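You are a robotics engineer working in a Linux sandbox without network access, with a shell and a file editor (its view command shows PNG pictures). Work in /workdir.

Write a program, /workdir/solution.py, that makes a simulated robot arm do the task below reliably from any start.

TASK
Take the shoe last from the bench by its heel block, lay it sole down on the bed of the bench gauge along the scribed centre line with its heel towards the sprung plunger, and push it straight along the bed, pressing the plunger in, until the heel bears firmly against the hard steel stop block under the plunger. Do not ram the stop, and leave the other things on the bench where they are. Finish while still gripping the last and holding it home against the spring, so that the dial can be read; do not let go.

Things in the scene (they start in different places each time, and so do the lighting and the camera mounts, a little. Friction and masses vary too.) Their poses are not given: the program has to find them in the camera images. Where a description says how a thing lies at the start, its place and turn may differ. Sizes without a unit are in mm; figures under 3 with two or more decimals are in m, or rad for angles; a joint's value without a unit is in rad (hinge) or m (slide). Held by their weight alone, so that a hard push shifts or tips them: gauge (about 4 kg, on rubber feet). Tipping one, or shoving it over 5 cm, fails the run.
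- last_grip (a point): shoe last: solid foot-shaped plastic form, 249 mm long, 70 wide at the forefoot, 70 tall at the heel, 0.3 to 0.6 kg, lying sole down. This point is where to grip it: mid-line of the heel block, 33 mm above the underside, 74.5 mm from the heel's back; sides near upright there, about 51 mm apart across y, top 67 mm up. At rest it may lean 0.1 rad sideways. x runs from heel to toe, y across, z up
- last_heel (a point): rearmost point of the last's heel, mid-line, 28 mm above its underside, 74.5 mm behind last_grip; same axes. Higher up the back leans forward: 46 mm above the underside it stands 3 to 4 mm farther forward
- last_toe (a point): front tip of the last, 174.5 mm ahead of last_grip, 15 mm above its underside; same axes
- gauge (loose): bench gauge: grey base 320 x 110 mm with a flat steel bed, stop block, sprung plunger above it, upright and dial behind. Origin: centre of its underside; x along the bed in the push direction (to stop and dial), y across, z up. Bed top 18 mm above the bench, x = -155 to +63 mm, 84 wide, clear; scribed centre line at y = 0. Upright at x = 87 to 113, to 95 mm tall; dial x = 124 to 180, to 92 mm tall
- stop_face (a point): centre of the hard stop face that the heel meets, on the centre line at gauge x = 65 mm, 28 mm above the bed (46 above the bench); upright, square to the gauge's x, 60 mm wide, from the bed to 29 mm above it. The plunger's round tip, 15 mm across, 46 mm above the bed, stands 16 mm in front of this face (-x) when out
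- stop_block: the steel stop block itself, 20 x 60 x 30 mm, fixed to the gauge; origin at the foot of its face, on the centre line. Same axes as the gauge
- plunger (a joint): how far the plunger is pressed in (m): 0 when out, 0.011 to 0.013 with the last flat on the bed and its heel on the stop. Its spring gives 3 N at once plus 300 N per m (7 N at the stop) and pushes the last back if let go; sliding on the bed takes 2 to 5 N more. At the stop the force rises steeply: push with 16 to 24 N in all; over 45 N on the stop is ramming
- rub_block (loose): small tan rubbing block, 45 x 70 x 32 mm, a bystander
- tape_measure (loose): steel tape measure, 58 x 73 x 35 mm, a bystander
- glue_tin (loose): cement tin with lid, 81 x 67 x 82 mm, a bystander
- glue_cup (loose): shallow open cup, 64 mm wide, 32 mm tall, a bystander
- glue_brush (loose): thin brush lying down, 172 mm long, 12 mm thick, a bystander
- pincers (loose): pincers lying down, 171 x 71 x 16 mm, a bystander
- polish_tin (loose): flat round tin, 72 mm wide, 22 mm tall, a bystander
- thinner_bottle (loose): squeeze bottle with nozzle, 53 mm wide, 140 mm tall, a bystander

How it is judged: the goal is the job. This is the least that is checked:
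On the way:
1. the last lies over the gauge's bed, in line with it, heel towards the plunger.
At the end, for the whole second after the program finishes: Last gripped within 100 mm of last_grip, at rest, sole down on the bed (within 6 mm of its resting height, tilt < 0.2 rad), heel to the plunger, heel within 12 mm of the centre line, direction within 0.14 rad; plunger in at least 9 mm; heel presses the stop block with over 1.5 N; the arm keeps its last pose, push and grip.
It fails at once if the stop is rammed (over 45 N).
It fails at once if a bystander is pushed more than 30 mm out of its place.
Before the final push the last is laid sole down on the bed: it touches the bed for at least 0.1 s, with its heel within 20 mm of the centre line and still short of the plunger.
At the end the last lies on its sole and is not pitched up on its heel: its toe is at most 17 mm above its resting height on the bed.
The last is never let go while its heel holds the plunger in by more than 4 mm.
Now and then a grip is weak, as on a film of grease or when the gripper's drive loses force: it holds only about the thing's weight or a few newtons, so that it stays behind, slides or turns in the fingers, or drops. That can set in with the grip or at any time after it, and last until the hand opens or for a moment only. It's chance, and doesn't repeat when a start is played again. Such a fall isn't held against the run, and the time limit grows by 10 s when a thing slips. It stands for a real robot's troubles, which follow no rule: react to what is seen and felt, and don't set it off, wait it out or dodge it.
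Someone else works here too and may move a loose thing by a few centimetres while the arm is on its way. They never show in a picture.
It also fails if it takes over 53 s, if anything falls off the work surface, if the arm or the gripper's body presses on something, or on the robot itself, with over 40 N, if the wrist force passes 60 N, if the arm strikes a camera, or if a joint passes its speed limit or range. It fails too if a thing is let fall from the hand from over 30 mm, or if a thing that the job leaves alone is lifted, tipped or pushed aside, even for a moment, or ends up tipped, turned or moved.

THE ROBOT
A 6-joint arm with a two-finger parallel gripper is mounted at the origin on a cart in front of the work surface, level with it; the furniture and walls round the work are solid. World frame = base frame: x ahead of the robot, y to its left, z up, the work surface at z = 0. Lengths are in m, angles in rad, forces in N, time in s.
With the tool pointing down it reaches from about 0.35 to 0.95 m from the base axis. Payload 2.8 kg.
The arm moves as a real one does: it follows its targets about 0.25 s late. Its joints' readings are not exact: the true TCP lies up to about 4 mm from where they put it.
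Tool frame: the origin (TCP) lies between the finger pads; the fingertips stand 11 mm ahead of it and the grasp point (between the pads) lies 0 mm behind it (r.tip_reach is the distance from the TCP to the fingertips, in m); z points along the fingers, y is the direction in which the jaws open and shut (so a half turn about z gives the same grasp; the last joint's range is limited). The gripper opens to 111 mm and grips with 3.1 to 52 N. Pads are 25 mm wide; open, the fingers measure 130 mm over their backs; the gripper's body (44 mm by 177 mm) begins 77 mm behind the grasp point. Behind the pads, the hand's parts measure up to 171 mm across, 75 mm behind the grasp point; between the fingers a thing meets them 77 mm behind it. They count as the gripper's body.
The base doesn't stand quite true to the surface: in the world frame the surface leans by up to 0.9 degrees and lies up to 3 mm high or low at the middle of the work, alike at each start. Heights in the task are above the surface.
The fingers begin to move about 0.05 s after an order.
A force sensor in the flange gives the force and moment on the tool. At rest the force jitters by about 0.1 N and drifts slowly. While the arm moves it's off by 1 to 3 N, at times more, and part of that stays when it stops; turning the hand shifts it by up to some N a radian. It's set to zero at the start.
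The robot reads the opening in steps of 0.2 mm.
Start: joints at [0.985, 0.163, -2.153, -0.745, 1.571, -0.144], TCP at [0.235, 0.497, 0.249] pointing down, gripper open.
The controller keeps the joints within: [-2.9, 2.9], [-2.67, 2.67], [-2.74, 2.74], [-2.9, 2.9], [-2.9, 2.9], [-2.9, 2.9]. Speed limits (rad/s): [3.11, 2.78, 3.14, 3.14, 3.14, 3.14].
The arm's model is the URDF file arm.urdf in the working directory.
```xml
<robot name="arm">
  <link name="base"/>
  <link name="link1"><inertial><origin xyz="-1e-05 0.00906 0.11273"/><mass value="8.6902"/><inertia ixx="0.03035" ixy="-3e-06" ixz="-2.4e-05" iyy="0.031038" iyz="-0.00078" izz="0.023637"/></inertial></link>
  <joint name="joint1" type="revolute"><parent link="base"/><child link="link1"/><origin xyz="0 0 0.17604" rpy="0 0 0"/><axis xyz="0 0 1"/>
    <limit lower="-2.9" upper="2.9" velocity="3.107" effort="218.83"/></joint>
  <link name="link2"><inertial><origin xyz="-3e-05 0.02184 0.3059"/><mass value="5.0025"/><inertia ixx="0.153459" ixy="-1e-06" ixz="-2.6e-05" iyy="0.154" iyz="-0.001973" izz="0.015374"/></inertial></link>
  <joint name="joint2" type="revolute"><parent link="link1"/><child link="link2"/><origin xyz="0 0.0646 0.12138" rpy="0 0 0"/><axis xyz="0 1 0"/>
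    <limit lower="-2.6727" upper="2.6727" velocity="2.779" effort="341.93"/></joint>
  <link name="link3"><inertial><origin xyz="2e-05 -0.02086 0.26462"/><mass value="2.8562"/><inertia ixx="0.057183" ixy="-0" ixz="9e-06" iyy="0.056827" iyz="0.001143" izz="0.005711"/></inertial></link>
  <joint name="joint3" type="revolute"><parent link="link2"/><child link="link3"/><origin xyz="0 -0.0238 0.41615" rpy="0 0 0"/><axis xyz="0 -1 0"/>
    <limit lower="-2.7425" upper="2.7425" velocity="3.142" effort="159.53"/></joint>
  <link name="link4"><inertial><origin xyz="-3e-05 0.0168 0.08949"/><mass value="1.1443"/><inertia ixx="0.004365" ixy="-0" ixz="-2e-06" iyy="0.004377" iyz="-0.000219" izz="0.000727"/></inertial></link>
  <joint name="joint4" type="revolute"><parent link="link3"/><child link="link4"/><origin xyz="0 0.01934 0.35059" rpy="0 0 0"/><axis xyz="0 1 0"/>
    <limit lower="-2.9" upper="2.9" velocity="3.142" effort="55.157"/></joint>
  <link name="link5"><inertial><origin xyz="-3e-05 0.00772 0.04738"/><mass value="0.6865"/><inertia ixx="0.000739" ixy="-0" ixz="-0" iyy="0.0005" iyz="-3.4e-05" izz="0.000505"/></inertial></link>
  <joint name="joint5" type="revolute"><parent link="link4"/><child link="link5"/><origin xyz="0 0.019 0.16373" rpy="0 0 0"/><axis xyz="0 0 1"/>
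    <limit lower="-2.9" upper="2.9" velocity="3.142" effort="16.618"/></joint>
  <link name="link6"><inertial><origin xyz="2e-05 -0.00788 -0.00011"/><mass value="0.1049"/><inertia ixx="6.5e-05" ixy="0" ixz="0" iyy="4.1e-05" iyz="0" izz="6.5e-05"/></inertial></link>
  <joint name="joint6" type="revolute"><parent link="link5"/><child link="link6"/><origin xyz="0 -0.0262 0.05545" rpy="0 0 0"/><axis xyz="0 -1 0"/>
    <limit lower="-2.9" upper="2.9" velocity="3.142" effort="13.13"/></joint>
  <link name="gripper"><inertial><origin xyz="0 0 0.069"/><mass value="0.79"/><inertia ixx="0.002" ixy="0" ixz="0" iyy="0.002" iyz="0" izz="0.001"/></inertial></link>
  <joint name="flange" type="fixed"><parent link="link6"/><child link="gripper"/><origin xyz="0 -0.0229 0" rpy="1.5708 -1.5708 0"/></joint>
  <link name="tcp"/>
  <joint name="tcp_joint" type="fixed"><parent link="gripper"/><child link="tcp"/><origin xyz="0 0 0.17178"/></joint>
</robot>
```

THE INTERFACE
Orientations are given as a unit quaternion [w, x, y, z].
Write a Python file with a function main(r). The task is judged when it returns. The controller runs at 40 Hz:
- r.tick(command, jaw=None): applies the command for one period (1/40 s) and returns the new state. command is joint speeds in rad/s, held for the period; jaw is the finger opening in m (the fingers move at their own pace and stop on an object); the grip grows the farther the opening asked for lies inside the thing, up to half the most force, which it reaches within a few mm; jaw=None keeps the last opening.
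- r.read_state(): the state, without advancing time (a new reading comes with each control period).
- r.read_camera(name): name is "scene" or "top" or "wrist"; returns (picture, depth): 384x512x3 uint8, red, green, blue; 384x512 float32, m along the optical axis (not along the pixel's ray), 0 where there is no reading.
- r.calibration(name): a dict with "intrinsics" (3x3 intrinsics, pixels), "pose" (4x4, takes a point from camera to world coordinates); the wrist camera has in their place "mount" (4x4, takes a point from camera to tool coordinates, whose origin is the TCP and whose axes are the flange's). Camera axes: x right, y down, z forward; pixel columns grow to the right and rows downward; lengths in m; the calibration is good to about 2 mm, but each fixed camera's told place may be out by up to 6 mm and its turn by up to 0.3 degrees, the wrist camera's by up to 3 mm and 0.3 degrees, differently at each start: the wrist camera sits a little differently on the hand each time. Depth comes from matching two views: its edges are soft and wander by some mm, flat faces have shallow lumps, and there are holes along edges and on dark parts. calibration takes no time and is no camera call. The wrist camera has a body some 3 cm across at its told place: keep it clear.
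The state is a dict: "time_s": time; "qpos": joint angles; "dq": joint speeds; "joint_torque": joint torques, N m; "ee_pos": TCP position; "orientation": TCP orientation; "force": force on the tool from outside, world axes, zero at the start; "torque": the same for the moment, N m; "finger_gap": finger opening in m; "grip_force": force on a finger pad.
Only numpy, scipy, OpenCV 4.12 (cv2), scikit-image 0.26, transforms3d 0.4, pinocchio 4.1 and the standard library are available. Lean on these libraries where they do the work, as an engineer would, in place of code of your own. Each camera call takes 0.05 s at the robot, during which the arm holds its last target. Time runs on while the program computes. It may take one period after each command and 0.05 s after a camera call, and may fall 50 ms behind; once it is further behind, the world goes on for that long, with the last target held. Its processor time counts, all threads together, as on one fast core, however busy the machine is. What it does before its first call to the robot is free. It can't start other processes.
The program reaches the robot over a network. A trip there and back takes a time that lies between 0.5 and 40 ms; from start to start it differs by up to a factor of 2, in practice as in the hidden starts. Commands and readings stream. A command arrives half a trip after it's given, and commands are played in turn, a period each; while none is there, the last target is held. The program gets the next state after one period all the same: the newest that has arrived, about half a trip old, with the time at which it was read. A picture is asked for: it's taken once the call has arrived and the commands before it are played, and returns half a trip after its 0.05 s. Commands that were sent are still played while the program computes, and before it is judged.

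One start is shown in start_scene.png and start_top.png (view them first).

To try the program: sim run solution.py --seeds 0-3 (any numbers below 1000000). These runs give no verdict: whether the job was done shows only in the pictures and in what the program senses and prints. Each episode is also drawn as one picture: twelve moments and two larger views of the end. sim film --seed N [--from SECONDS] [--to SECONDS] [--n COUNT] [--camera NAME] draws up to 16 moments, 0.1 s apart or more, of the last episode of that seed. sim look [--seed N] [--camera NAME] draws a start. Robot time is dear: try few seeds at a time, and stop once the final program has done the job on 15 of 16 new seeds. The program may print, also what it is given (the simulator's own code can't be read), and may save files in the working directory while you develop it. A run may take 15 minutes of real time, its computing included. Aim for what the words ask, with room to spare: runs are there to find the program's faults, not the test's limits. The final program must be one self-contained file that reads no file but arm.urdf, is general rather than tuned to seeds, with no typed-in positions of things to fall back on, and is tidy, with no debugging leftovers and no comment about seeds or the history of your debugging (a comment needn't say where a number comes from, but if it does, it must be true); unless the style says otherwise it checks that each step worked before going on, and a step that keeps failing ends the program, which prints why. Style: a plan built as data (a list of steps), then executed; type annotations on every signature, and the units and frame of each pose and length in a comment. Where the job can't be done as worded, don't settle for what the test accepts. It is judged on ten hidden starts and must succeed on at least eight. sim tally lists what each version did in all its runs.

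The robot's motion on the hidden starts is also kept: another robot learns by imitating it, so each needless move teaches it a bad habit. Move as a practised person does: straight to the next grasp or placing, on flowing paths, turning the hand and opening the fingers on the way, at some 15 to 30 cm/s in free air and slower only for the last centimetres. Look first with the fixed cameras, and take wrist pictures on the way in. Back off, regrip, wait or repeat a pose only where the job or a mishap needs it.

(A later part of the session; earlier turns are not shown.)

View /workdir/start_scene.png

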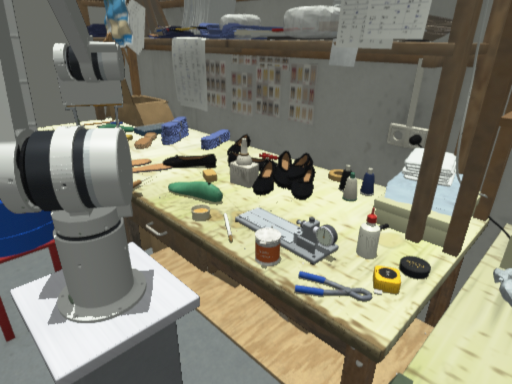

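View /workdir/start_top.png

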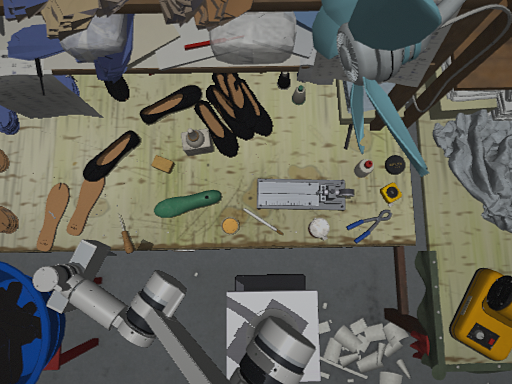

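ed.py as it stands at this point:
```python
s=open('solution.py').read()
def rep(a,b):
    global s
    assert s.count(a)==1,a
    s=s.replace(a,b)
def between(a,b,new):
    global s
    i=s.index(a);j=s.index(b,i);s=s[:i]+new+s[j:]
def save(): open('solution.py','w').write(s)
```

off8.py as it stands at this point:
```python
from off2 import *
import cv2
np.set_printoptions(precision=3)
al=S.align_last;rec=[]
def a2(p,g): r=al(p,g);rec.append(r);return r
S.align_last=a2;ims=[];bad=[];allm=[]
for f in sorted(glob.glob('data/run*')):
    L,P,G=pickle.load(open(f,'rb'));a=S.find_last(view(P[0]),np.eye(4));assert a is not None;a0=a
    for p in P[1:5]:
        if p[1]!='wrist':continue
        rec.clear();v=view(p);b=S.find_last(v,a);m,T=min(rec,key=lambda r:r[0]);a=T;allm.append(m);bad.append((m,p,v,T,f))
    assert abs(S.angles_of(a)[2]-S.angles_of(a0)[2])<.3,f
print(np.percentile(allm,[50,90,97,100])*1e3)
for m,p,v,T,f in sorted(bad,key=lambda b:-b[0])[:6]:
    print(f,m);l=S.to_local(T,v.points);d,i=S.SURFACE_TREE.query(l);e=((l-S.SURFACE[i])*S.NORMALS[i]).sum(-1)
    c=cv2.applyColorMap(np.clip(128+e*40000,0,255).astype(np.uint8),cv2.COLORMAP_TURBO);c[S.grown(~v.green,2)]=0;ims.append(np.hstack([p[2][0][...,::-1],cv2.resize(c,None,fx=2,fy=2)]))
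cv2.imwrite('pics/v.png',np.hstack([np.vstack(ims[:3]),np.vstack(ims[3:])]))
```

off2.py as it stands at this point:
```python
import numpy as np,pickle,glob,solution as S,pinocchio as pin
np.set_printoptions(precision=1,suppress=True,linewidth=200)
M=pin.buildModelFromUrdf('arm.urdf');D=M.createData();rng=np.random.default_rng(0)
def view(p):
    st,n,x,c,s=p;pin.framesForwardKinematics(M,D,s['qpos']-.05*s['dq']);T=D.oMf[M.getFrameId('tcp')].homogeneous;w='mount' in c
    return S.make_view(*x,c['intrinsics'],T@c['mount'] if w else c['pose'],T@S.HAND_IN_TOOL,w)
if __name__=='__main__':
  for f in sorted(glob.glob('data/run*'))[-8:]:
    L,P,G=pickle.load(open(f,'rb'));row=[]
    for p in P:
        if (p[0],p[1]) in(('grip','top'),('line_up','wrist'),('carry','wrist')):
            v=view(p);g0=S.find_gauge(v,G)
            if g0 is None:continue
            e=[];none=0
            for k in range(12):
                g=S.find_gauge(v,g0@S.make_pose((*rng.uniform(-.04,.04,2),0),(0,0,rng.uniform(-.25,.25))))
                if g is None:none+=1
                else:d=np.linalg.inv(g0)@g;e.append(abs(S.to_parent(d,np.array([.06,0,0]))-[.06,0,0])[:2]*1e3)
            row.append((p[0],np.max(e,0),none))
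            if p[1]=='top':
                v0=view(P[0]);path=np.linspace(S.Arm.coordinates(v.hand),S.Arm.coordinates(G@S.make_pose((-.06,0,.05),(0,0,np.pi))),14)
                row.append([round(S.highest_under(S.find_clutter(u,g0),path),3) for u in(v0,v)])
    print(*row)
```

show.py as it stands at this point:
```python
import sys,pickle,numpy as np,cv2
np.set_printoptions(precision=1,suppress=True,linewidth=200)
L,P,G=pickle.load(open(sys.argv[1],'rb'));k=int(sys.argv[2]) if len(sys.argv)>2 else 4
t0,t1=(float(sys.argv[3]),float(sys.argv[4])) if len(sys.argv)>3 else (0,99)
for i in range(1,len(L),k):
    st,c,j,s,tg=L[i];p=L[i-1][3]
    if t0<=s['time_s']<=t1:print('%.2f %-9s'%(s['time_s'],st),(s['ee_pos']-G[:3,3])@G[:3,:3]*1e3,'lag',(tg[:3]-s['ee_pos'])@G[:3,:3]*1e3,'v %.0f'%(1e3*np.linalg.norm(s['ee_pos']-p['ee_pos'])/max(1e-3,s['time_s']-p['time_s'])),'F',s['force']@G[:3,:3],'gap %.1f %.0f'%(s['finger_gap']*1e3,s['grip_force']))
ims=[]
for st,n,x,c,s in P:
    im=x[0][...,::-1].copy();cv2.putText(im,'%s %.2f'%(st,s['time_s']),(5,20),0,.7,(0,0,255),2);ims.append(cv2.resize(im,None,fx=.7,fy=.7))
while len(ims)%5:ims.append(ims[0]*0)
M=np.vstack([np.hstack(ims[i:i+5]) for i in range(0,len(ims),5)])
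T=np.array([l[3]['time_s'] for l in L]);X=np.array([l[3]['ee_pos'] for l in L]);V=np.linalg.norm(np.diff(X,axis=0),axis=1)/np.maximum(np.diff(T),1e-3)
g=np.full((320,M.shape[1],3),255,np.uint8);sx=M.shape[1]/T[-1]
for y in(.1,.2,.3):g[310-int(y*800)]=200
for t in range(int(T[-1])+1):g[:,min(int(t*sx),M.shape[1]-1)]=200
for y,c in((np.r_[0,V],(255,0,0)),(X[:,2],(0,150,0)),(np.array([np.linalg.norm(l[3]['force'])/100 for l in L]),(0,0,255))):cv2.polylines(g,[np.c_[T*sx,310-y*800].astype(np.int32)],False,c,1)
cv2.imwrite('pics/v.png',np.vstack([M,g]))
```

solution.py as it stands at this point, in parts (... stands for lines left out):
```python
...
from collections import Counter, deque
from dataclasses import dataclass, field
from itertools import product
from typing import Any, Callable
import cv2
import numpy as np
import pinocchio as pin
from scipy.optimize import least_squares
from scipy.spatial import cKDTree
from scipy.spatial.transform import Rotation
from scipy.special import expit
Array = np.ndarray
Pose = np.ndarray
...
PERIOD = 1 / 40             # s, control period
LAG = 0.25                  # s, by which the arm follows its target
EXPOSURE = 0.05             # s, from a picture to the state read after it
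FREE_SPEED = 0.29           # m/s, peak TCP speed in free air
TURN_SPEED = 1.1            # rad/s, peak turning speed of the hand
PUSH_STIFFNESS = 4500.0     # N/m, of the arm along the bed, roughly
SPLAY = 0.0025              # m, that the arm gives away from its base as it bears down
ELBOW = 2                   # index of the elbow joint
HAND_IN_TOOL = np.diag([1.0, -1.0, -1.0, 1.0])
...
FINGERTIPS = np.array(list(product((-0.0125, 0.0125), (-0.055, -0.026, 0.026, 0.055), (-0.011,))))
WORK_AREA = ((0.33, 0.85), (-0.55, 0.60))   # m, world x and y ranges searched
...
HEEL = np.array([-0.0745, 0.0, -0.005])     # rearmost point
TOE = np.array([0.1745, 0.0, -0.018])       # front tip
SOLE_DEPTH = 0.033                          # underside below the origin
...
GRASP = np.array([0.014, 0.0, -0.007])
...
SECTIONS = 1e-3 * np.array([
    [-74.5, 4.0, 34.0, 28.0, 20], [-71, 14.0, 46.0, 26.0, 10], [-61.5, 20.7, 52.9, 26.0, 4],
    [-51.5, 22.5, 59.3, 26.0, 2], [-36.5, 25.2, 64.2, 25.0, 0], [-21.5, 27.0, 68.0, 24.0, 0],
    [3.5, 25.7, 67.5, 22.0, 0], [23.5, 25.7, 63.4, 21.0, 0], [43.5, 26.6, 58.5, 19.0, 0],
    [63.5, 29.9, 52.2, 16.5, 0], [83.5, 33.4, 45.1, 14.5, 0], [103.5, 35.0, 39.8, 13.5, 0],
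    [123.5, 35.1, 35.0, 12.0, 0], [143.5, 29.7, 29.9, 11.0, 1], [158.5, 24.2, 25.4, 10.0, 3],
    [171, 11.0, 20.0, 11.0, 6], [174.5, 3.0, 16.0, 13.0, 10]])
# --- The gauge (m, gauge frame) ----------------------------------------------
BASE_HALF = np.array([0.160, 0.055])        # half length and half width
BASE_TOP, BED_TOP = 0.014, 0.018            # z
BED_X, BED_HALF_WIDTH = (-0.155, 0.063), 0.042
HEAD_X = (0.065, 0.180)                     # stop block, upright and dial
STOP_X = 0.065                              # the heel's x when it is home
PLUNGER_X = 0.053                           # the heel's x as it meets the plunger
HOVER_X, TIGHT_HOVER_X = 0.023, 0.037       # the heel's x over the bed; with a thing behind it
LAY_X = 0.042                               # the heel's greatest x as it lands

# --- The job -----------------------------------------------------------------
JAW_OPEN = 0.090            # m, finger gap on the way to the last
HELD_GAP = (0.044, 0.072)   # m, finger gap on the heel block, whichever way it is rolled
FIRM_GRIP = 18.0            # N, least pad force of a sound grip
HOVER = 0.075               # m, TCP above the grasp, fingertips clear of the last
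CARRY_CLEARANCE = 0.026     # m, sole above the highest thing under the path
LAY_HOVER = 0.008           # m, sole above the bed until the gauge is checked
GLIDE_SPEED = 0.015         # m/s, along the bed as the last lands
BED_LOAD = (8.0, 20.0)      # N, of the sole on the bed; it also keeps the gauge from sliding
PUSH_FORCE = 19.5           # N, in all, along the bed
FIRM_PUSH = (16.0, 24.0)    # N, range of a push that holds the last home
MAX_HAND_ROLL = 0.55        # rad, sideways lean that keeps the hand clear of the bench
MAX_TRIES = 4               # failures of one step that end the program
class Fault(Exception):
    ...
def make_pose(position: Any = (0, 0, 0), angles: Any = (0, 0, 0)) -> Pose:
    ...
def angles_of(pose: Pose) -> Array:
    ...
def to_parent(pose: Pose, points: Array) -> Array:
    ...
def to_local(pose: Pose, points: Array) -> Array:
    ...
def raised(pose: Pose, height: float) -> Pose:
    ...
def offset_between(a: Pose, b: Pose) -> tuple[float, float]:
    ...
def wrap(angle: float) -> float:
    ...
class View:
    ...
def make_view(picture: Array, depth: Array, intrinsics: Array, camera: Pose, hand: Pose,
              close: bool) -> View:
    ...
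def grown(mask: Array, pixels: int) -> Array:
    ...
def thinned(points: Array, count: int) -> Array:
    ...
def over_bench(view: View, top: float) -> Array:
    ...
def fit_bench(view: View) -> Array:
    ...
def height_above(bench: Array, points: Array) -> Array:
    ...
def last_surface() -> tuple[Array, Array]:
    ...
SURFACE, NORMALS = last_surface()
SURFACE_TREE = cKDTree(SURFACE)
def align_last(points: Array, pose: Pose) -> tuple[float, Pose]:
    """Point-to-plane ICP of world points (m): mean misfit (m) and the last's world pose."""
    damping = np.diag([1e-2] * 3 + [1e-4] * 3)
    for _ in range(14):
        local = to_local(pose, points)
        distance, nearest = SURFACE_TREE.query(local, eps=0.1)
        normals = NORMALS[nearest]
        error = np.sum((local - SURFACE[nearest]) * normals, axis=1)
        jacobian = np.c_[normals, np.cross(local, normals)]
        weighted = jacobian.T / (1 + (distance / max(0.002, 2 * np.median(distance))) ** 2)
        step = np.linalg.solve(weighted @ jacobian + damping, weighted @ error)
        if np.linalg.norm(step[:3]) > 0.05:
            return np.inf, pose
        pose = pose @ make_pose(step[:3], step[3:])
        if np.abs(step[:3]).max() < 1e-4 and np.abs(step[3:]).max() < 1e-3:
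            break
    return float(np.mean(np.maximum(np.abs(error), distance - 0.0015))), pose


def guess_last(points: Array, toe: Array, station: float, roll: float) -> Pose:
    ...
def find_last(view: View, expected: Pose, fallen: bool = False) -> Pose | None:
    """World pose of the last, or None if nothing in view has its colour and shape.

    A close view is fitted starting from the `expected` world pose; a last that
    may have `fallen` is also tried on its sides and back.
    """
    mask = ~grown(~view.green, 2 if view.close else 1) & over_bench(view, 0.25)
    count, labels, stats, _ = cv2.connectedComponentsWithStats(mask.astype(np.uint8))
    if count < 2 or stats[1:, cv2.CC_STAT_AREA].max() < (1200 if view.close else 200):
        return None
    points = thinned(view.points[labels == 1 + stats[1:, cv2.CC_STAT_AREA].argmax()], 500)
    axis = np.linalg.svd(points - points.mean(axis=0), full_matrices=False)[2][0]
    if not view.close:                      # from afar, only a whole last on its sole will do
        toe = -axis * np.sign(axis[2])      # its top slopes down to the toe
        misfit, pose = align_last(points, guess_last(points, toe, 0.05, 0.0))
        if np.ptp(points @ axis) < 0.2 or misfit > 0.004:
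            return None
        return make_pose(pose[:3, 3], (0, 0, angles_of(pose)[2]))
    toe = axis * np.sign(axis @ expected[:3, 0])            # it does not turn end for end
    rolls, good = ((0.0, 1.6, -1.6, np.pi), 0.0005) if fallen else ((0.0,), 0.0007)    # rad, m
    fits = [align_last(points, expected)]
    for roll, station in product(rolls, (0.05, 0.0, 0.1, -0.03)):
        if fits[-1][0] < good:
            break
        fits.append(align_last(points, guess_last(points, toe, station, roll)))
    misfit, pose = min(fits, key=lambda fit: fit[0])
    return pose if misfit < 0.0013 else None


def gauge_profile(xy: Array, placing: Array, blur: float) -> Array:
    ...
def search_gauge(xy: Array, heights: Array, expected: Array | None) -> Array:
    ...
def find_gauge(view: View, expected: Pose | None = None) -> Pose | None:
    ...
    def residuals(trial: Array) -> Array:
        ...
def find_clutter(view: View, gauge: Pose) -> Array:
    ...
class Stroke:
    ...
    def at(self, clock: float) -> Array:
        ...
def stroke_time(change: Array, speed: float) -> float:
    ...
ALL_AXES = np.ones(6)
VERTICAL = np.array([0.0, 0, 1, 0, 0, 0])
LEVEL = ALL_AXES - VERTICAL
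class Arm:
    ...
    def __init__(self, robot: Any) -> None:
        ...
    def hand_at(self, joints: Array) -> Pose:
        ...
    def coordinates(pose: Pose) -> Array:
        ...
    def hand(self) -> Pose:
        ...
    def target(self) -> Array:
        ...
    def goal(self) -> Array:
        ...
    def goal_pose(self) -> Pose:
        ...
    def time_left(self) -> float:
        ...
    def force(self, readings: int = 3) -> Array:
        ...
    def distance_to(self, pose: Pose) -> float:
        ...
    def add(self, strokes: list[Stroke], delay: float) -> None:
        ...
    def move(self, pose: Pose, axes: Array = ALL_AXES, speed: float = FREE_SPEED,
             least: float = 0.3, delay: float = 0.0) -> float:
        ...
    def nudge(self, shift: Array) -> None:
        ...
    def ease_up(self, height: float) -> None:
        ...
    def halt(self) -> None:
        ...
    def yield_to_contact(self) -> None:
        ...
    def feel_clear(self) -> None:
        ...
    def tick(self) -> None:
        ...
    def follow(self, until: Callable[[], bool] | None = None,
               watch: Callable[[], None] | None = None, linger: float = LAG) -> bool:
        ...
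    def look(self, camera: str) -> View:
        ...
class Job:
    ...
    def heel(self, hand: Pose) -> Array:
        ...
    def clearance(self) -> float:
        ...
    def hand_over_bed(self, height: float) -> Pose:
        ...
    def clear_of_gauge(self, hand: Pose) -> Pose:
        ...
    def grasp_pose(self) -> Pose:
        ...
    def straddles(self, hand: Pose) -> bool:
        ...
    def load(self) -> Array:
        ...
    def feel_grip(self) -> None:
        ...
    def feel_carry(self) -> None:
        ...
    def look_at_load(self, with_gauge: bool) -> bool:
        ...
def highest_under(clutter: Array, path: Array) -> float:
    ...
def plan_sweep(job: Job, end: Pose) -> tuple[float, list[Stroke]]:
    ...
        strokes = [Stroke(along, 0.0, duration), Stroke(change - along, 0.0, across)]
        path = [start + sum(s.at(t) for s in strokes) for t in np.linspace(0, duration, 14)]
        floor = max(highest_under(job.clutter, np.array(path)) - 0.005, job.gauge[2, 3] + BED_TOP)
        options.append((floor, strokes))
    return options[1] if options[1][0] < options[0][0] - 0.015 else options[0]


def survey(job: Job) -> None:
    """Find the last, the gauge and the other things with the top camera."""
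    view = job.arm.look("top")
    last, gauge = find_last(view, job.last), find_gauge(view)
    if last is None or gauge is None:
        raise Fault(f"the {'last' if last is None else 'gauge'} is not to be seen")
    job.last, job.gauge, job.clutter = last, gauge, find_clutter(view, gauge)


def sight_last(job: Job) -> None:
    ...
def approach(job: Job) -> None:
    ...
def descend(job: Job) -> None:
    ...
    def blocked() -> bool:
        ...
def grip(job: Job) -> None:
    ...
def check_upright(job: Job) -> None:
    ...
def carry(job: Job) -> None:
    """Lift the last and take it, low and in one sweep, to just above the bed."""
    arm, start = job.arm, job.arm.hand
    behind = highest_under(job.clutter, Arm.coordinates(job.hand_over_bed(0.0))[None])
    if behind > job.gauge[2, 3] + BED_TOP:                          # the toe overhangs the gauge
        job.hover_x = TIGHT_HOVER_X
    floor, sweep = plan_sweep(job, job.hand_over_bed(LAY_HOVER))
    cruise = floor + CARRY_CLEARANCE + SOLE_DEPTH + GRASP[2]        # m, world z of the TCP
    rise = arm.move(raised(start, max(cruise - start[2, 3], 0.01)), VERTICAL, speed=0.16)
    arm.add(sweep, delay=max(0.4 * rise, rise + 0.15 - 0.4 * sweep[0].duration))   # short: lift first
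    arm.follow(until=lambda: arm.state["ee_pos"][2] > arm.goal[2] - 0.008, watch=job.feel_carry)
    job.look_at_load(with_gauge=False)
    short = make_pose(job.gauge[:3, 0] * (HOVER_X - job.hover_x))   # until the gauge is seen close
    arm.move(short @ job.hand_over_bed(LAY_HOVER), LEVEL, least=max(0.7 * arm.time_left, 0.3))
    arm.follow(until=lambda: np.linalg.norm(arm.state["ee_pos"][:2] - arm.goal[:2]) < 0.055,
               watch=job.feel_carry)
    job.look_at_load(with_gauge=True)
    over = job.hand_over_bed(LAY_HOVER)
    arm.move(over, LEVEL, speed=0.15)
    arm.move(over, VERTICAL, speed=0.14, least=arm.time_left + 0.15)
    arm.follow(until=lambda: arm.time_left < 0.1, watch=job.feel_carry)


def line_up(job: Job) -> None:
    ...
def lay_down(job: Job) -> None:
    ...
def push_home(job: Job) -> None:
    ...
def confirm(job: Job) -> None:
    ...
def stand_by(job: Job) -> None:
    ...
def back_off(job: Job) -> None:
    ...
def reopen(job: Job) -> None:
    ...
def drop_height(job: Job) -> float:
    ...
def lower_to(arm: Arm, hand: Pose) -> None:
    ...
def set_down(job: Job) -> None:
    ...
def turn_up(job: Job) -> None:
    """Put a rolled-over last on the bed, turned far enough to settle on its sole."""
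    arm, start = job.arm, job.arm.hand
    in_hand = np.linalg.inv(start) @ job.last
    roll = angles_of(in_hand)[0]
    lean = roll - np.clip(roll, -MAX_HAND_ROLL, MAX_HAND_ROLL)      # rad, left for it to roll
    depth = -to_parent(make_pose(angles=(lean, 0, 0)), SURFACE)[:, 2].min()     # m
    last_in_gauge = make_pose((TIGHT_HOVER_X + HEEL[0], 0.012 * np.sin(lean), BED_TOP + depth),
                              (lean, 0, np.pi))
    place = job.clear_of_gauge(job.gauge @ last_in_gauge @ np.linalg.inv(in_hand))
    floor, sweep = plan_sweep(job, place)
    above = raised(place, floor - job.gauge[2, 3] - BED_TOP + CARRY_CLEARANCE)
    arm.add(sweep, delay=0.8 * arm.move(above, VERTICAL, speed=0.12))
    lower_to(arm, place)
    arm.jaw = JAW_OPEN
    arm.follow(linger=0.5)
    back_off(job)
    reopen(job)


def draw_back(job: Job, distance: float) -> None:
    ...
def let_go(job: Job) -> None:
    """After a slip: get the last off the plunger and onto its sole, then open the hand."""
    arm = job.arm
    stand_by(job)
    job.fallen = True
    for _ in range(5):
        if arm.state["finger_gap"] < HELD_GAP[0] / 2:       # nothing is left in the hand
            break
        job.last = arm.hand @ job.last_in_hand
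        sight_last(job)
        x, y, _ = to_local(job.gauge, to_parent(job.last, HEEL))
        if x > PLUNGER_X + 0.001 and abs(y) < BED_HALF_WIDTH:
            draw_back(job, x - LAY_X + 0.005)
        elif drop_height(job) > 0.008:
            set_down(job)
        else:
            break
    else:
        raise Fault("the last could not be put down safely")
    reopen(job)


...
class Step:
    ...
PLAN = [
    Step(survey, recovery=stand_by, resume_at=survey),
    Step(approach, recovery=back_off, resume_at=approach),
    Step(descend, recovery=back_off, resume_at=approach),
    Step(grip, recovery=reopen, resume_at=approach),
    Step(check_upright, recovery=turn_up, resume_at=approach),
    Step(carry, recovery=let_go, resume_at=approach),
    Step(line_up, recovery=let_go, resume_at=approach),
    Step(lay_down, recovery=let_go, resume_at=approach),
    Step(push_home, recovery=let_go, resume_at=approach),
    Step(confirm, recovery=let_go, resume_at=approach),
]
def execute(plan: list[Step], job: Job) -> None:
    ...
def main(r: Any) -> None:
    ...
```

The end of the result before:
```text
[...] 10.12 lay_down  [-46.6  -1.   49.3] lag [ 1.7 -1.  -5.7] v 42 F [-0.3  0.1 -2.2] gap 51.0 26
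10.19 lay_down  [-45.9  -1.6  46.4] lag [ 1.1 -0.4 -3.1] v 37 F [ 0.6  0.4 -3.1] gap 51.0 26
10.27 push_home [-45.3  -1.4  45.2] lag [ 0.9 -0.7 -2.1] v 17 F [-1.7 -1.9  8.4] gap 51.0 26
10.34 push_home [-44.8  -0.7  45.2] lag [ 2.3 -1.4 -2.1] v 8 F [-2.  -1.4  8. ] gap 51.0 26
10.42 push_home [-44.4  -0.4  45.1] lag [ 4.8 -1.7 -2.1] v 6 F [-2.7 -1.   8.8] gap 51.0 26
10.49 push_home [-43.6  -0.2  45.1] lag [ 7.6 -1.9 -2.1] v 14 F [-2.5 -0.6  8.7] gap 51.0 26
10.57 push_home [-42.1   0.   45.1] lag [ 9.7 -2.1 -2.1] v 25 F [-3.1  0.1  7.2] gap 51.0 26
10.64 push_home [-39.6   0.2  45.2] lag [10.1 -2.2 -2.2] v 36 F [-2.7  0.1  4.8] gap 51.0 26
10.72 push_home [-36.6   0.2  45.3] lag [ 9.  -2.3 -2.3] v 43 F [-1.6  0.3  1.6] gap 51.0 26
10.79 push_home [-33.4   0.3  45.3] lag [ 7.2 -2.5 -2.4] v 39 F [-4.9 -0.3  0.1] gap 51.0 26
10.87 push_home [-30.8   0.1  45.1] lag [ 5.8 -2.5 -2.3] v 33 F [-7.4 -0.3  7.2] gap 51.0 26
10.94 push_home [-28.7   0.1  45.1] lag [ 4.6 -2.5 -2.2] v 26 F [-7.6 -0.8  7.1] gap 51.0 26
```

```bash
cd /workdir && cp solution.py sol_v2.py && python - <<'E'
from ed import *
rep('''HOVER_X, TIGHT_HOVER_X = 0.023, 0.037       # the heel's x over the bed; with a thing behind it
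LAY_X = 0.042                               # the heel's greatest x as it lands
''','''# The heel's x over the bed. The toe overhangs the gauge, so with a thing
# standing behind it the last has to come down nearer to the plunger.
HOVER_X, NEAR_HOVER_X, TIGHT_HOVER_X = 0.023, 0.033, 0.043
LAY_X = 0.045                               # the heel's greatest x as it lands
''')
between('''    behind = highest_under(job.clutter, Arm.coordinates(job.hand_over_bed(0.0))[None])''','''    floor, sweep = plan_sweep(job, job.hand_over_bed(LAY_HOVER))''','''    choose_landing(job)
''')
rep('''def survey(job: Job)''','''def choose_landing(job: Job) -> None:
    """Land as far from the plunger as leaves the toe clear of the other things."""
    for hover_x in (HOVER_X, NEAR_HOVER_X, TIGHT_HOVER_X):
        job.hover_x = hover_x
        if highest_under(job.clutter, Arm.coordinates(job.hand_over_bed(0.0))[None]) == 0:
            return


def survey(job: Job)''')
rep('''    arm.add(sweep, delay=max(0.4 * rise, rise + 0.15 - 0.4 * sweep[0].duration))   # short: lift first
''','''    lift_first = rise + 0.15 - 0.4 * sweep[0].duration              # s, for a short sweep
    arm.add(sweep, delay=max(0.4 * rise, lift_first))
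''')
rep('''    arm.move(over, VERTICAL, speed=0.14, least=arm.time_left + 0.15)
''','''    hold = max(arm.time_left - 0.3, 0.0) if job.hover_x > HOVER_X else 0.0  # s, toe to get clear
    arm.move(over, VERTICAL, speed=0.14, least=arm.time_left - hold + 0.15, delay=hold)
''')
rep('''    last_in_gauge = make_pose((TIGHT_HOVER_X + HEEL[0], 0.012 * np.sin(lean), BED_TOP + depth),
''','''    choose_landing(job)
    heel_x = max(job.hover_x, NEAR_HOVER_X)                         # m, well onto the bed
    last_in_gauge = make_pose((heel_x + HEEL[0], 0.012 * np.sin(lean), BED_TOP + depth),
''')
rep("draw_back(job, x - LAY_X + 0.005)","draw_back(job, x - max(job.hover_x, NEAR_HOVER_X))")
rep('''    return float(np.mean(np.maximum(np.abs(error), distance - 0.0015))), pose
''','''    misfits = np.sort(np.maximum(np.abs(error), distance - 0.0015))
    return float(misfits[:int(0.96 * len(misfits))].mean()), pose   # the finger pads are green too
''')
rep("Point-to-plane ICP of world points (m): mean misfit (m) and the last's world pose.","Point-to-plane ICP of world points (m): trimmed misfit (m) and the last's world pose.")
save()
E
python off8.py; cat off7.py | head -40
```

```text
[0.451 0.511 0.527 0.544]
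data/run_1799226316.979.pkl 0.0005443345235853042
data/run_1799225980.931.pkl 0.0005386800318670937
data/run_1799226268.237.pkl 0.0005322673435266015
data/run_1799226751.277.pkl 0.0005274902723723234
data/run_1799226857.300.pkl 0.0005274902723723234
data/run_1799226265.564.pkl 0.0005189798284256593
from off2 import *
import cv2
for f in sorted(glob.glob('data/run*'))[11:29]:
    L,P,G=pickle.load(open(f,'rb'));o=[]
    for p in (P[0],P[2],[p for p in P if p[0]=='line_up'][0]):
        v=view(p);im=p[2][0][::2,::2] if v.close else p[2][0];hsv=cv2.cvtColor(np.ascontiguousarray(im),cv2.COLOR_RGB2HSV);h=S.height_above(S.fit_bench(v),v.points);ok=S.over_bench(v,.12)
        m=(cv2.inRange(hsv,(48,40,15),(100,255,255))>0)&ok;e=~S.grown(~m,1);c,lab,st,_=cv2.connectedComponentsWithStats(e.astype(np.uint8));a=np.sort(st[1:,4])[::-1];k=lab==1+st[1:,4].argmax()
        b=ok&(abs(h)<.003)&~S.grown(k,4);l=S.to_local(G,v.points);g=ok&(abs(l[...,0])<.15)&(abs(l[...,1])<.048)&(h<.025)&~S.grown(k,4)
        o.append('%s last H%s S%d bench H<%d gauge S<%s |'%(a[:2],np.percentile(hsv[k][:,0],[1,99]).astype(int),np.percentile(hsv[k][:,1],1),np.percentile(hsv[b][:,0],99),int(np.percentile(hsv[g][:,1],97)) if g.any() else '-'))
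    print(*o)
```

```bash
cd /workdir && python - <<'E'
from ed import *
rep("np.pi), 0.0005) if fallen else ((0.0,), 0.0007)    # rad, m","np.pi), 0.00045) if fallen else ((0.0,), 0.00065)  # rad, m")
save()
E
python - <<'E'
from off2 import *
import sol_v2
np.set_printoptions(precision=2)
for f in sorted(glob.glob('data/run*'))[-10:]:
    L,P,G=pickle.load(open(f,'rb'));a=b=None;o=[]
    for p in P:
        v=view(p)
        if a is None:a=b=S.find_last(v,np.eye(4));continue
        if p[1]!='wrist':continue
        fallen=p[0] in('let_go','turn_up','reopen','back_off')
        x=S.find_last(v,a,fallen);y=sol_v2.find_last(v,a,fallen)
        if fallen:o.append(tuple(None if T is None else round(float(S.angles_of(T)[0]),2) for T in(x,y)))
        if x is not None:a=x
    print(f[-12:],o)
E
cat solution.py harness.txt > dev.py; sim run dev.py --seeds 21-21 > out.txt;  sim run dev.py --seeds 23-23 >> out.txt; cut -c1-220 out.txt; sim tally | tail -3
```

```text
6485.769.pkl [(0.38, 0.38), (0.57, 0.57), (0.62, 0.62), (0.62, 0.62), (0.62, 0.62), (0.62, 0.62), (0.62, 0.62), (0.63, 0.63), (0.63, 0.63), (0.63, 0.63)]
6487.380.pkl [(-0.04, -0.04), (-0.17, -0.17), (-0.09, -0.09), (-0.02, -0.02), (-0.06, -0.06), (-0.14, -0.14), (-0.07, -0.07), (-0.09, -0.09)]
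6488.735.pkl [(-0.1, -0.1), (-0.1, -0.1), (-0.1, -0.1)]
6517.929.pkl [(-0.4, -0.4), (-2.33, -2.33), (-1.94, -1.94), (-1.95, -1.95), (-1.95, -1.95), (-1.94, -1.94), (-1.99, -1.99), (-1.82, -1.82), (-1.84, -1.84), (-2.08, -2.08), (-2.07, -2.07), (-2.05, -2.05), (-2.05, -2.05), (-1.8, -1.8), (-1.84, -1.84), (-2.2, -2.2), (-2.04, -2.04), (-2.06, -2.06)]
6712.028.pkl [(0.19, 0.19), (-0.18, -0.18), (-0.06, -0.06), (-0.13, -0.13), (-0.08, -0.08), (-0.09, -0.09)]
6727.545.pkl [(-0.21, -0.21), (0.39, 0.39), (0.36, 0.36), (-0.11, -0.11), (-0.11, -0.11), (-0.12, -0.12)]
6751.277.pkl [(-0.03, -0.03), (0.36, 0.36), (0.3, 0.3), (0.45, 0.45), (0.36, 0.36), (0.45, 0.45), (0.41, 0.41), (0.41, 0.41), (-0.11, -0.11), (-0.13, -0.13), (-0.11, -0.11), (-0.02, -0.02), (-0.12, -0.12), (-0.07, -0.07), (-0.14, -0.14), (-0.1, -0.1), (-0.12, -0.12), (0.04, 0.04), (-0.19, -0.19), (-0.07, -0.07), (-0.0, -0.0), (-0.09, -0.09), (-0.16, -0.16), (-0.06, -0.06), (-0.15, -0.15)]
6827.172.pkl [(-0.13, -0.13), (-0.21, -0.21), (-0.27, -0.27)]
6832.536.pkl [(-0.23, -0.23), (-0.25, -0.25), (-0.25, -0.25)]
6857.300.pkl [(0.03, 0.03), (-0.29, -0.29), (-0.3, -0.3), (-0.1, -0.1), (-0.03, -0.03), (0.02, 0.02)]
seed 21: ran (9.37 s, 0.06 s of it while the program computed)
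  peaks (forces smoothed over 0.04 s; joint_speed as a share of its limit): {'wrist_N': 24.18, 'joint_speed': 0.27}
  printed:
       0.06 survey last 452.0 322.3 33.6 | 0.000 -0.000 1.152   inhand -64.7 -270.9 -215.3 | -0.000 -0.001 0.023
       0.12 survey GAUGE 503.3 -150.9 -0.4 | -0.001 0.004 -1.587
       1.38 approach last 441.6 316.7 37.1 | -0.144 0.001 1.118   inhand -46.0 -95.0 -133.7 | -0.143 0.002 -0.025
       1.68 approach last 441.7 316.8 36.2 | -0.128 0.003 1.118   inhand -29.4 -34.6 -98.7 | -0.125 0.001 -0.027
       2.52 grip GAUGE 502.8 -150.6 -0.2 | -0.001 0.004 -1.585
       2.58 grip last 440.7 317.4 35.6 | -0.108 0.003 1.109   inhand -8.1 2.4 5.8 | 0.012 -0.009 -0.004
       3.55 carry last 446.7 314.6 76.7 | -0.102 0.004 1.150   inhand -12.9 -0.1 5.2 | 0.034 0.009 0.015
       5.24 carry last 493.2 -53.1 76.3 | 0.032 0.003 1.509   inhand -12.5 0.0 5.2 | 0.039 0.013 0.012
       5.24 carry GAUGE 501.7 -154.6 3.3 | -0.002 -0.003 -1.565
       5.63 line_up last 499.7 -104.7 77.2 | 0.044 -0.001 1.561   inhand -12.6 0.0 5.0 | 0.049 0.010 0.010
       5.63 line_up GAUGE 500.5 -154.1 3.8 | -0.001 -0.004 -1.575
       8.03 confirm last 499.4 -143.9 53.8 | 0.040 0.002 1.567   inhand -13.2 0.0 5.4 | 0.046 0.010 0.009
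       8.03 confirm GAUGE 499.8 -154.1 2.8 | -0.003 -0.003 -1.576
    The last is home: push 20.0 N, heel -0.6 mm from the stop and -0.7 mm off the line, skew +0.00, roll +0.04, pitch -0.00 rad
    /workdir/data/run_1799227820.240.pkl []
seed 21 drawn, picture: /workdir/pics/film_50_21.png
1 run
seed 23: ran (9.67 s, 0.05 s of it while the program computed)
  peaks (forces smoothed over 0.04 s; joint_speed as a share of its limit): {'wrist_N': 20.77, 'joint_speed': 0.23}; upsets: ['shoe_last was moved 27 mm at 1.0 s']
  printed:
       0.06 survey last 452.5 297.7 32.0 | 0.000 -0.000 1.281   inhand -86.6 -281.9 -216.8 | -0.000 -0.002 0.152
       0.11 survey GAUGE 623.8 -76.3 -0.1 | -0.006 0.000 -1.574
       1.46 approach last 468.3 316.3 39.6 | -0.127 0.005 1.245   inhand -28.8 -103.8 -127.2 | -0.125 0.007 0.017
       1.77 approach last 468.1 316.6 38.0 | -0.120 0.003 1.240   inhand -4.3 -44.2 -92.6 | -0.116 0.001 -0.018
       2.65 grip GAUGE 622.8 -80.6 -0.1 | -0.004 0.001 -1.588
       2.72 grip last 468.4 318.8 37.5 | -0.109 0.004 1.237   inhand -7.0 1.8 5.3 | 0.004 -0.004 0.002
       3.79 carry last 477.5 309.7 90.2 | -0.111 0.015 1.265   inhand -12.0 0.1 5.2 | 0.013 0.019 0.005
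       5.21 carry last 605.2 16.3 95.6 | 0.000 0.005 1.531   inhand -12.3 0.1 5.2 | 0.014 0.020 0.002
       5.21 carry GAUGE 622.3 -71.1 5.5 | -0.002 -0.006 -1.568
       5.61 line_up last 618.3 -28.9 83.9 | 0.014 0.001 1.572   inhand -12.8 0.0 5.4 | 0.006 0.019 0.007
       5.61 line_up GAUGE 621.3 -70.7 4.8 | -0.004 -0.006 -1.570
       8.32 confirm last 621.5 -59.3 55.1 | -0.013 -0.002 1.579   inhand -11.9 -0.2 5.2 | -0.008 0.016 0.012
       8.32 confirm GAUGE 621.8 -70.7 4.6 | -0.003 -0.006 -1.569
    The last is home: push 19.2 N, heel -1.7 mm from the stop and +0.1 mm off the line, skew +0.01, roll -0.02, pitch -0.01 rad
    /workdir/data/run_1799227849.148.pkl []
seed 23 drawn, picture: /workdir/pics/film_51_23.png
1 run
version 24, dev_b.py: 1 runs, on seeds 23; peak wrist force 20 N, highest fall 21 mm, largest shift of a thing to be left alone 0 mm
version 25, dev.py: 2 runs, on seeds 21,23; peak wrist force 24 N, highest fall 0 mm, largest shift of a thing to be left alone 0 mm
The program as it stands hasn't run.
```

```bash
cd /workdir && python show.py data/run_1799227849.148.pkl 3 5.0 7.6; python show.py data/run_1799227820.240.pkl 2 5.0 7.6
```

View /workdir/pics/v.png

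```text
5.02 carry     [-124.8  -27.3   84.6] lag [47.  19.1 -1.9] v 219 F [-2.6  0.4 -4. ] gap 51.3 26
5.09 carry     [-110.7  -20.9   86. ] lag [41.2 16.1 -3.3] v 200 F [-2.4 -1.4 -4. ] gap 51.3 26
5.23 carry     [-88.2 -11.6  86.3] lag [28.7 10.4 -4.5] v 163 F [-1.4 -0.5 -5.6] gap 51.3 26
5.31 carry     [-78.8  -7.9  86. ] lag [ 28.1   7.  -10.4] v 124 F [-1.5 -0.7 -5.2] gap 51.3 26
5.38 carry     [-71.3  -4.8  85.5] lag [ 25.6   3.1 -16.8] v 107 F [-2.2 -1.  -5.6] gap 51.3 26
5.46 carry     [-63.5  -2.3  83.4] lag [ 19.9   0.4 -21.6] v 114 F [-1.7  0.3 -4.5] gap 51.3 26
5.53 line_up   [-56.7  -2.8  77.2] lag [ 13.    0.9 -21.5] v 133 F [-1.8 -0.9 -5.6] gap 51.3 26
5.68 line_up   [-48.   -3.1  63.5] lag [ 4.3  1.2 -8.7] v 94 F [-2.5 -1.2 -5.4] gap 51.3 26
5.76 lay_down  [-46.1  -3.4  58.1] lag [ 3.1  1.4 -3.7] v 65 F [-2.4 -1.3 -5.4] gap 51.3 26
5.83 lay_down  [-45.2  -3.2  55.4] lag [ 3.2  1.1 -3.4] v 26 F [-2.3 -1.  -5.9] gap 51.3 26
5.91 lay_down  [-44.5  -2.5  55. ] lag [ 2.5  0.  -6.5] v 16 F [-2.1 -1.  -5.2] gap 51.3 26
5.98 lay_down  [-43.6  -1.5  55.2] lag [ 1.4 -1.2 -9.5] v 17 F [-2.1 -1.3 -4.3] gap 51.3 26
6.06 lay_down  [-42.8  -1.1  54.1] lag [ 0.5 -1.7 -9.7] v 25 F [-1.7 -1.4 -4.4] gap 51.3 26
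6.13 lay_down  [-42.4  -1.4  51.3] lag [ 0.1 -1.4 -7.2] v 42 F [-1.2 -1.2 -4.5] gap 51.3 26
6.21 lay_down  [-42.3  -2.   48.1] lag [ 0.  -0.8 -4.3] v 42 F [-1.8 -0.5 -5.2] gap 51.3 26
6.28 lay_down  [-42.3  -2.3  45.9] lag [ 0.  -0.5 -2.5] v 17 F [-1.9 -3.8  5.2] gap 51.3 26
6.36 push_home [-42.2  -1.7  45.8] lag [ 0.9 -1.1 -2.5] v 5 F [-2.3 -3.7  8.4] gap 51.3 26
6.43 push_home [-42.1  -1.5  45.8] lag [ 3.1 -1.3 -2.5] v 2 F [-2.3 -3.9  8.2] gap 51.3 26
6.51 push_home [-42.1  -1.2  45.8] lag [ 6.1 -1.6 -2.5] v 7 F [-3.3 -3.3  6.9] gap 51.3 26
6.58 push_home [-41.2  -0.8  45.9] lag [ 8.9 -2.  -2.5] v 17 F [-4.2 -1.3  5.4] gap 51.3 26
6.66 push_home [-39.4  -0.6  45.8] lag [ 9.8 -2.2 -2.5] v 27 F [-5.1 -1.5  6. ] gap 51.3 26
6.73 push_home [-36.9  -0.5  45.8] lag [ 9.2 -2.3 -2.5] v 37 F [-4.5 -0.5  4.6] gap 51.3 26
6.81 push_home [-34.2  -0.5  45.8] lag [ 7.9 -2.3 -2.4] v 36 F [-7.7 -1.   6.4] gap 51.3 26
6.88 push_home [-31.8  -0.5  45.8] lag [ 6.8 -2.3 -2.4] v 30 F [-9.4 -1.5  6.1] gap 51.3 26
6.96 push_home [-29.7  -0.5  45.8] lag [ 5.7 -2.3 -2.4] v 25 F [-9.5 -1.   5.8] gap 51.3 26
7.03 push_home [-28.1  -0.5  45.7] lag [ 4.7 -2.3 -2.4] v 21 F [-10.1  -1.    4.8] gap 51.3 26
7.11 push_home [-26.7  -0.5  45.8] lag [ 3.8 -2.3 -2.4] v 17 F [-10.3  -1.3   5.1] gap 51.3 26
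7.18 push_home [-25.6  -0.5  45.7] lag [ 3.  -2.3 -2.4] v 13 F [-11.1  -1.4   5. ] gap 51.3 26
7.26 push_home [-24.8  -0.5  45.7] lag [ 2.7 -2.3 -2.4] v 10 F [-11.   -1.    4.8] gap 51.3 26
7.33 push_home [-24.2  -0.5  45.7] lag [ 2.6 -2.3 -2.4] v 7 F [-11.   -1.    4.5] gap 51.3 26
7.41 push_home [-23.7  -0.5  45.7] lag [ 2.6 -2.3 -2.4] v 6 F [-11.4  -1.    4.3] gap 51.3 26
7.48 push_home [-23.5  -0.5  45.7] lag [ 2.7 -2.3 -2.4] v 1 F [-12.7  -1.9   5. ] gap 51.3 26
7.56 push_home [-23.4  -0.5  45.7] lag [ 3.  -2.3 -2.4] v 1 F [-14.4  -2.3   5.3] gap 51.3 26
5.00 carry     [-150.5  -11.1   68.8] lag [52.   8.8  2. ] v 219 F [-0.1  0.2 -1.9] gap 51.5 26
5.05 carry     [-140.1   -9.7   68.8] lag [48.5  8.3  2. ] v 208 F [-1.2  0.3 -2.5] gap 51.5 26
5.10 carry     [-130.2   -8.5   68.8] lag [44.7  7.8  2. ] v 196 F [-1.6  0.6 -2.4] gap 51.5 26
5.15 carry     [-120.9   -7.3   68.7] lag [40.7  7.3  2. ] v 183 F [-1.5  0.6 -2.7] gap 51.5 26
5.27 carry     [-102.1   -5.1   68.7] lag [31.2  5.9  1.5] v 159 F [-1.4 -0.5 -3.7] gap 51.5 26
5.32 carry     [-95.2  -4.2  68.6] lag [34.9  4.7 -0.9] v 134 F [-0.5 -0.  -3.8] gap 51.5 26
5.37 carry     [-89.4  -3.5  68.6] lag [36.4  3.5 -3.3] v 110 F [-0.8  0.4 -2.3] gap 51.5 26
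5.42 carry     [-84.   -2.9  68.6] lag [36.4  2.4 -6.1] v 111 F [-1.6  0.2 -1.8] gap 51.5 26
5.47 carry     [-77.9  -2.2  68.9] lag [33.4  1.3 -9.2] v 128 F [-2.5  0.4 -3. ] gap 51.5 26
5.52 carry     [-71.1  -1.1  69.6] lag [ 27.    0.2 -12.3] v 139 F [-1.3 -0.5 -2.5] gap 51.5 26
5.57 line_up   [-64.6  -0.5  69.4] lag [ 20.5  -0.4 -14.5] v 128 F [-1.3 -0.3 -1.9] gap 51.5 26
5.68 line_up   [-53.8  -2.   63.3] lag [ 9.7  1.1 -8.9] v 96 F [-0.7  0.  -2.7] gap 51.5 26
5.73 lay_down  [-50.9  -2.1  60.4] lag [ 7.5  1.2 -6.5] v 79 F [-0.4  0.4 -2.9] gap 51.5 26
5.78 lay_down  [-48.8  -2.2  57.8] lag [ 6.1  1.1 -5.1] v 62 F [ 0.3  1.  -3.4] gap 51.5 26
5.83 lay_down  [-47.5  -2.3  55.8] lag [ 5.5  1.  -4.8] v 44 F [-0.   0.5 -3.3] gap 51.5 26
5.88 lay_down  [-46.5  -2.1  54.6] lag [ 4.3  0.7 -5.6] v 29 F [-0.6  0.2 -3.3] gap 51.5 26
5.93 lay_down  [-45.4  -1.7  54.1] lag [ 3.1  0.1 -6.8] v 25 F [-0.4 -0.4 -3.3] gap 51.5 26
5.98 lay_down  [-44.4  -1.2  53.7] lag [ 2.  -0.5 -7.7] v 24 F [-0.3 -0.4 -2.6] gap 51.5 26
6.03 lay_down  [-43.6  -0.8  53. ] lag [ 1.2 -0.9 -7.6] v 23 F [-0.3 -0.2 -2.5] gap 51.5 26
6.08 lay_down  [-43.1  -0.7  51.7] lag [ 0.7 -1.  -6.6] v 29 F [-0.7 -0.1 -2.5] gap 51.5 26
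6.13 lay_down  [-42.8  -0.9  50.1] lag [ 0.4 -0.8 -5.1] v 36 F [-0.7 -0.6 -2.2] gap 51.5 26
6.18 lay_down  [-42.8  -1.2  48.3] lag [ 0.3 -0.5 -3.6] v 35 F [-1.1 -0.7 -3.2] gap 51.5 26
6.23 lay_down  [-42.7  -1.5  46.9] lag [ 0.3 -0.2 -2.3] v 27 F [-0.4 -0.5 -3.1] gap 51.5 26
6.28 lay_down  [-42.7  -1.5  46.1] lag [ 0.2 -0.2 -1.7] v 12 F [-0.4 -1.9  4.2] gap 51.5 26
6.33 push_home [-42.5  -1.2  46. ] lag [ 0.5 -0.6 -1.8] v 8 F [-1.1 -1.8  5.3] gap 51.5 26
6.38 push_home [-42.4  -1.   46. ] lag [ 1.6 -0.8 -1.8] v 3 F [-1.  -1.8  6.1] gap 51.5 26
6.43 push_home [-42.3  -0.9  46. ] lag [ 3.1 -0.9 -1.8] v 3 F [-1.4 -1.8  5.8] gap 51.5 26
6.48 push_home [-42.2  -0.8  46. ] lag [ 5.  -1.  -1.7] v 4 F [-1.9 -1.5  7.3] gap 51.5 26
6.53 push_home [-41.7  -0.5  46. ] lag [ 6.9 -1.3 -1.8] v 13 F [-1.9 -0.5  5.8] gap 51.5 26
6.58 push_home [-41.   -0.2  46. ] lag [ 8.5 -1.5 -1.7] v 18 F [-3.2 -0.   5.1] gap 51.5 26
6.63 push_home [-39.8  -0.1  46. ] lag [ 9.3 -1.7 -1.8] v 25 F [-2.5 -0.2  4. ] gap 51.5 26
6.68 push_home [-38.3   0.   46. ] lag [ 9.3 -1.8 -1.8] v 32 F [-2.1 -0.2  3.4] gap 51.5 26
6.73 push_home [-36.5   0.1  46.1] lag [ 8.6 -1.9 -1.9] v 39 F [-1.6 -0.6  1.2] gap 51.5 26
6.78 push_home [-34.6   0.   46.1] lag [ 7.7 -2.  -1.9] v 38 F [-5.  -0.6  1.1] gap 51.5 26
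6.83 push_home [-32.8   0.   46.1] lag [ 6.6 -2.1 -2. ] v 36 F [-5.8 -0.3 -0.5] gap 51.5 26
6.88 push_home [-31.1   0.   46.1] lag [ 5.6 -2.3 -2.1] v 33 F [-6.2  0.6  0.2] gap 51.5 26
6.93 push_home [-29.7  -0.   46. ] lag [ 4.8 -2.4 -2.1] v 29 F [-7.3  0.2  3.2] gap 51.5 26
6.98 push_home [-28.4  -0.   46. ] lag [ 4.  -2.5 -2.1] v 24 F [-7.8  0.2  2.4] gap 51.5 26
7.03 push_home [-27.4  -0.1  46. ] lag [ 3.2 -2.5 -2.1] v 20 F [-7.6  0.4  2.8] gap 51.5 26
7.08 push_home [-26.5  -0.2  46. ] lag [ 2.6 -2.5 -2.2] v 17 F [-7.4  0.4  3.1] gap 51.5 26
7.13 push_home [-25.7  -0.2  45.9] lag [ 2.1 -2.5 -2.2] v 14 F [-8.1  0.8  3.8] gap 51.5 26
7.18 push_home [-25.1  -0.3  45.9] lag [ 1.7 -2.5 -2.2] v 12 F [-8.7  0.7  4.3] gap 51.5 26
7.23 push_home [-24.6  -0.4  45.9] lag [ 1.6 -2.4 -2.2] v 9 F [-9.1  0.7  4.6] gap 51.5 26
7.28 push_home [-24.3  -0.4  45.9] lag [ 1.6 -2.4 -2.2] v 8 F [-9.1  0.9  4.2] gap 51.5 26
7.33 push_home [-23.9  -0.5  45.9] lag [ 1.6 -2.4 -2.2] v 7 F [-8.9  0.8  4.8] gap 51.5 26
7.38 push_home [-23.7  -0.5  45.9] lag [ 1.6 -2.4 -2.2] v 4 F [-11.7   0.8   6.3] gap 51.5 26
7.43 push_home [-23.5  -0.5  45.9] lag [ 1.7 -2.4 -2.2] v 2 F [-13.7   0.6   7.3] gap 51.5 26
7.48 push_home [-23.5  -0.5  45.8] lag [ 1.8 -2.4 -2.1] v 1 F [-14.9   0.2   8.7] gap 51.5 26
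7.53 push_home [-23.5  -0.5  45.8] lag [ 1.7 -2.4 -2.1] v 1 F [-16.   -0.3  10.1] gap 51.5 26
7.58 push_home [-23.4  -0.5  45.8] lag [ 1.7 -2.4 -2.1] v 1 F [-17.6  -0.6  11.1] gap 51.5 26
```

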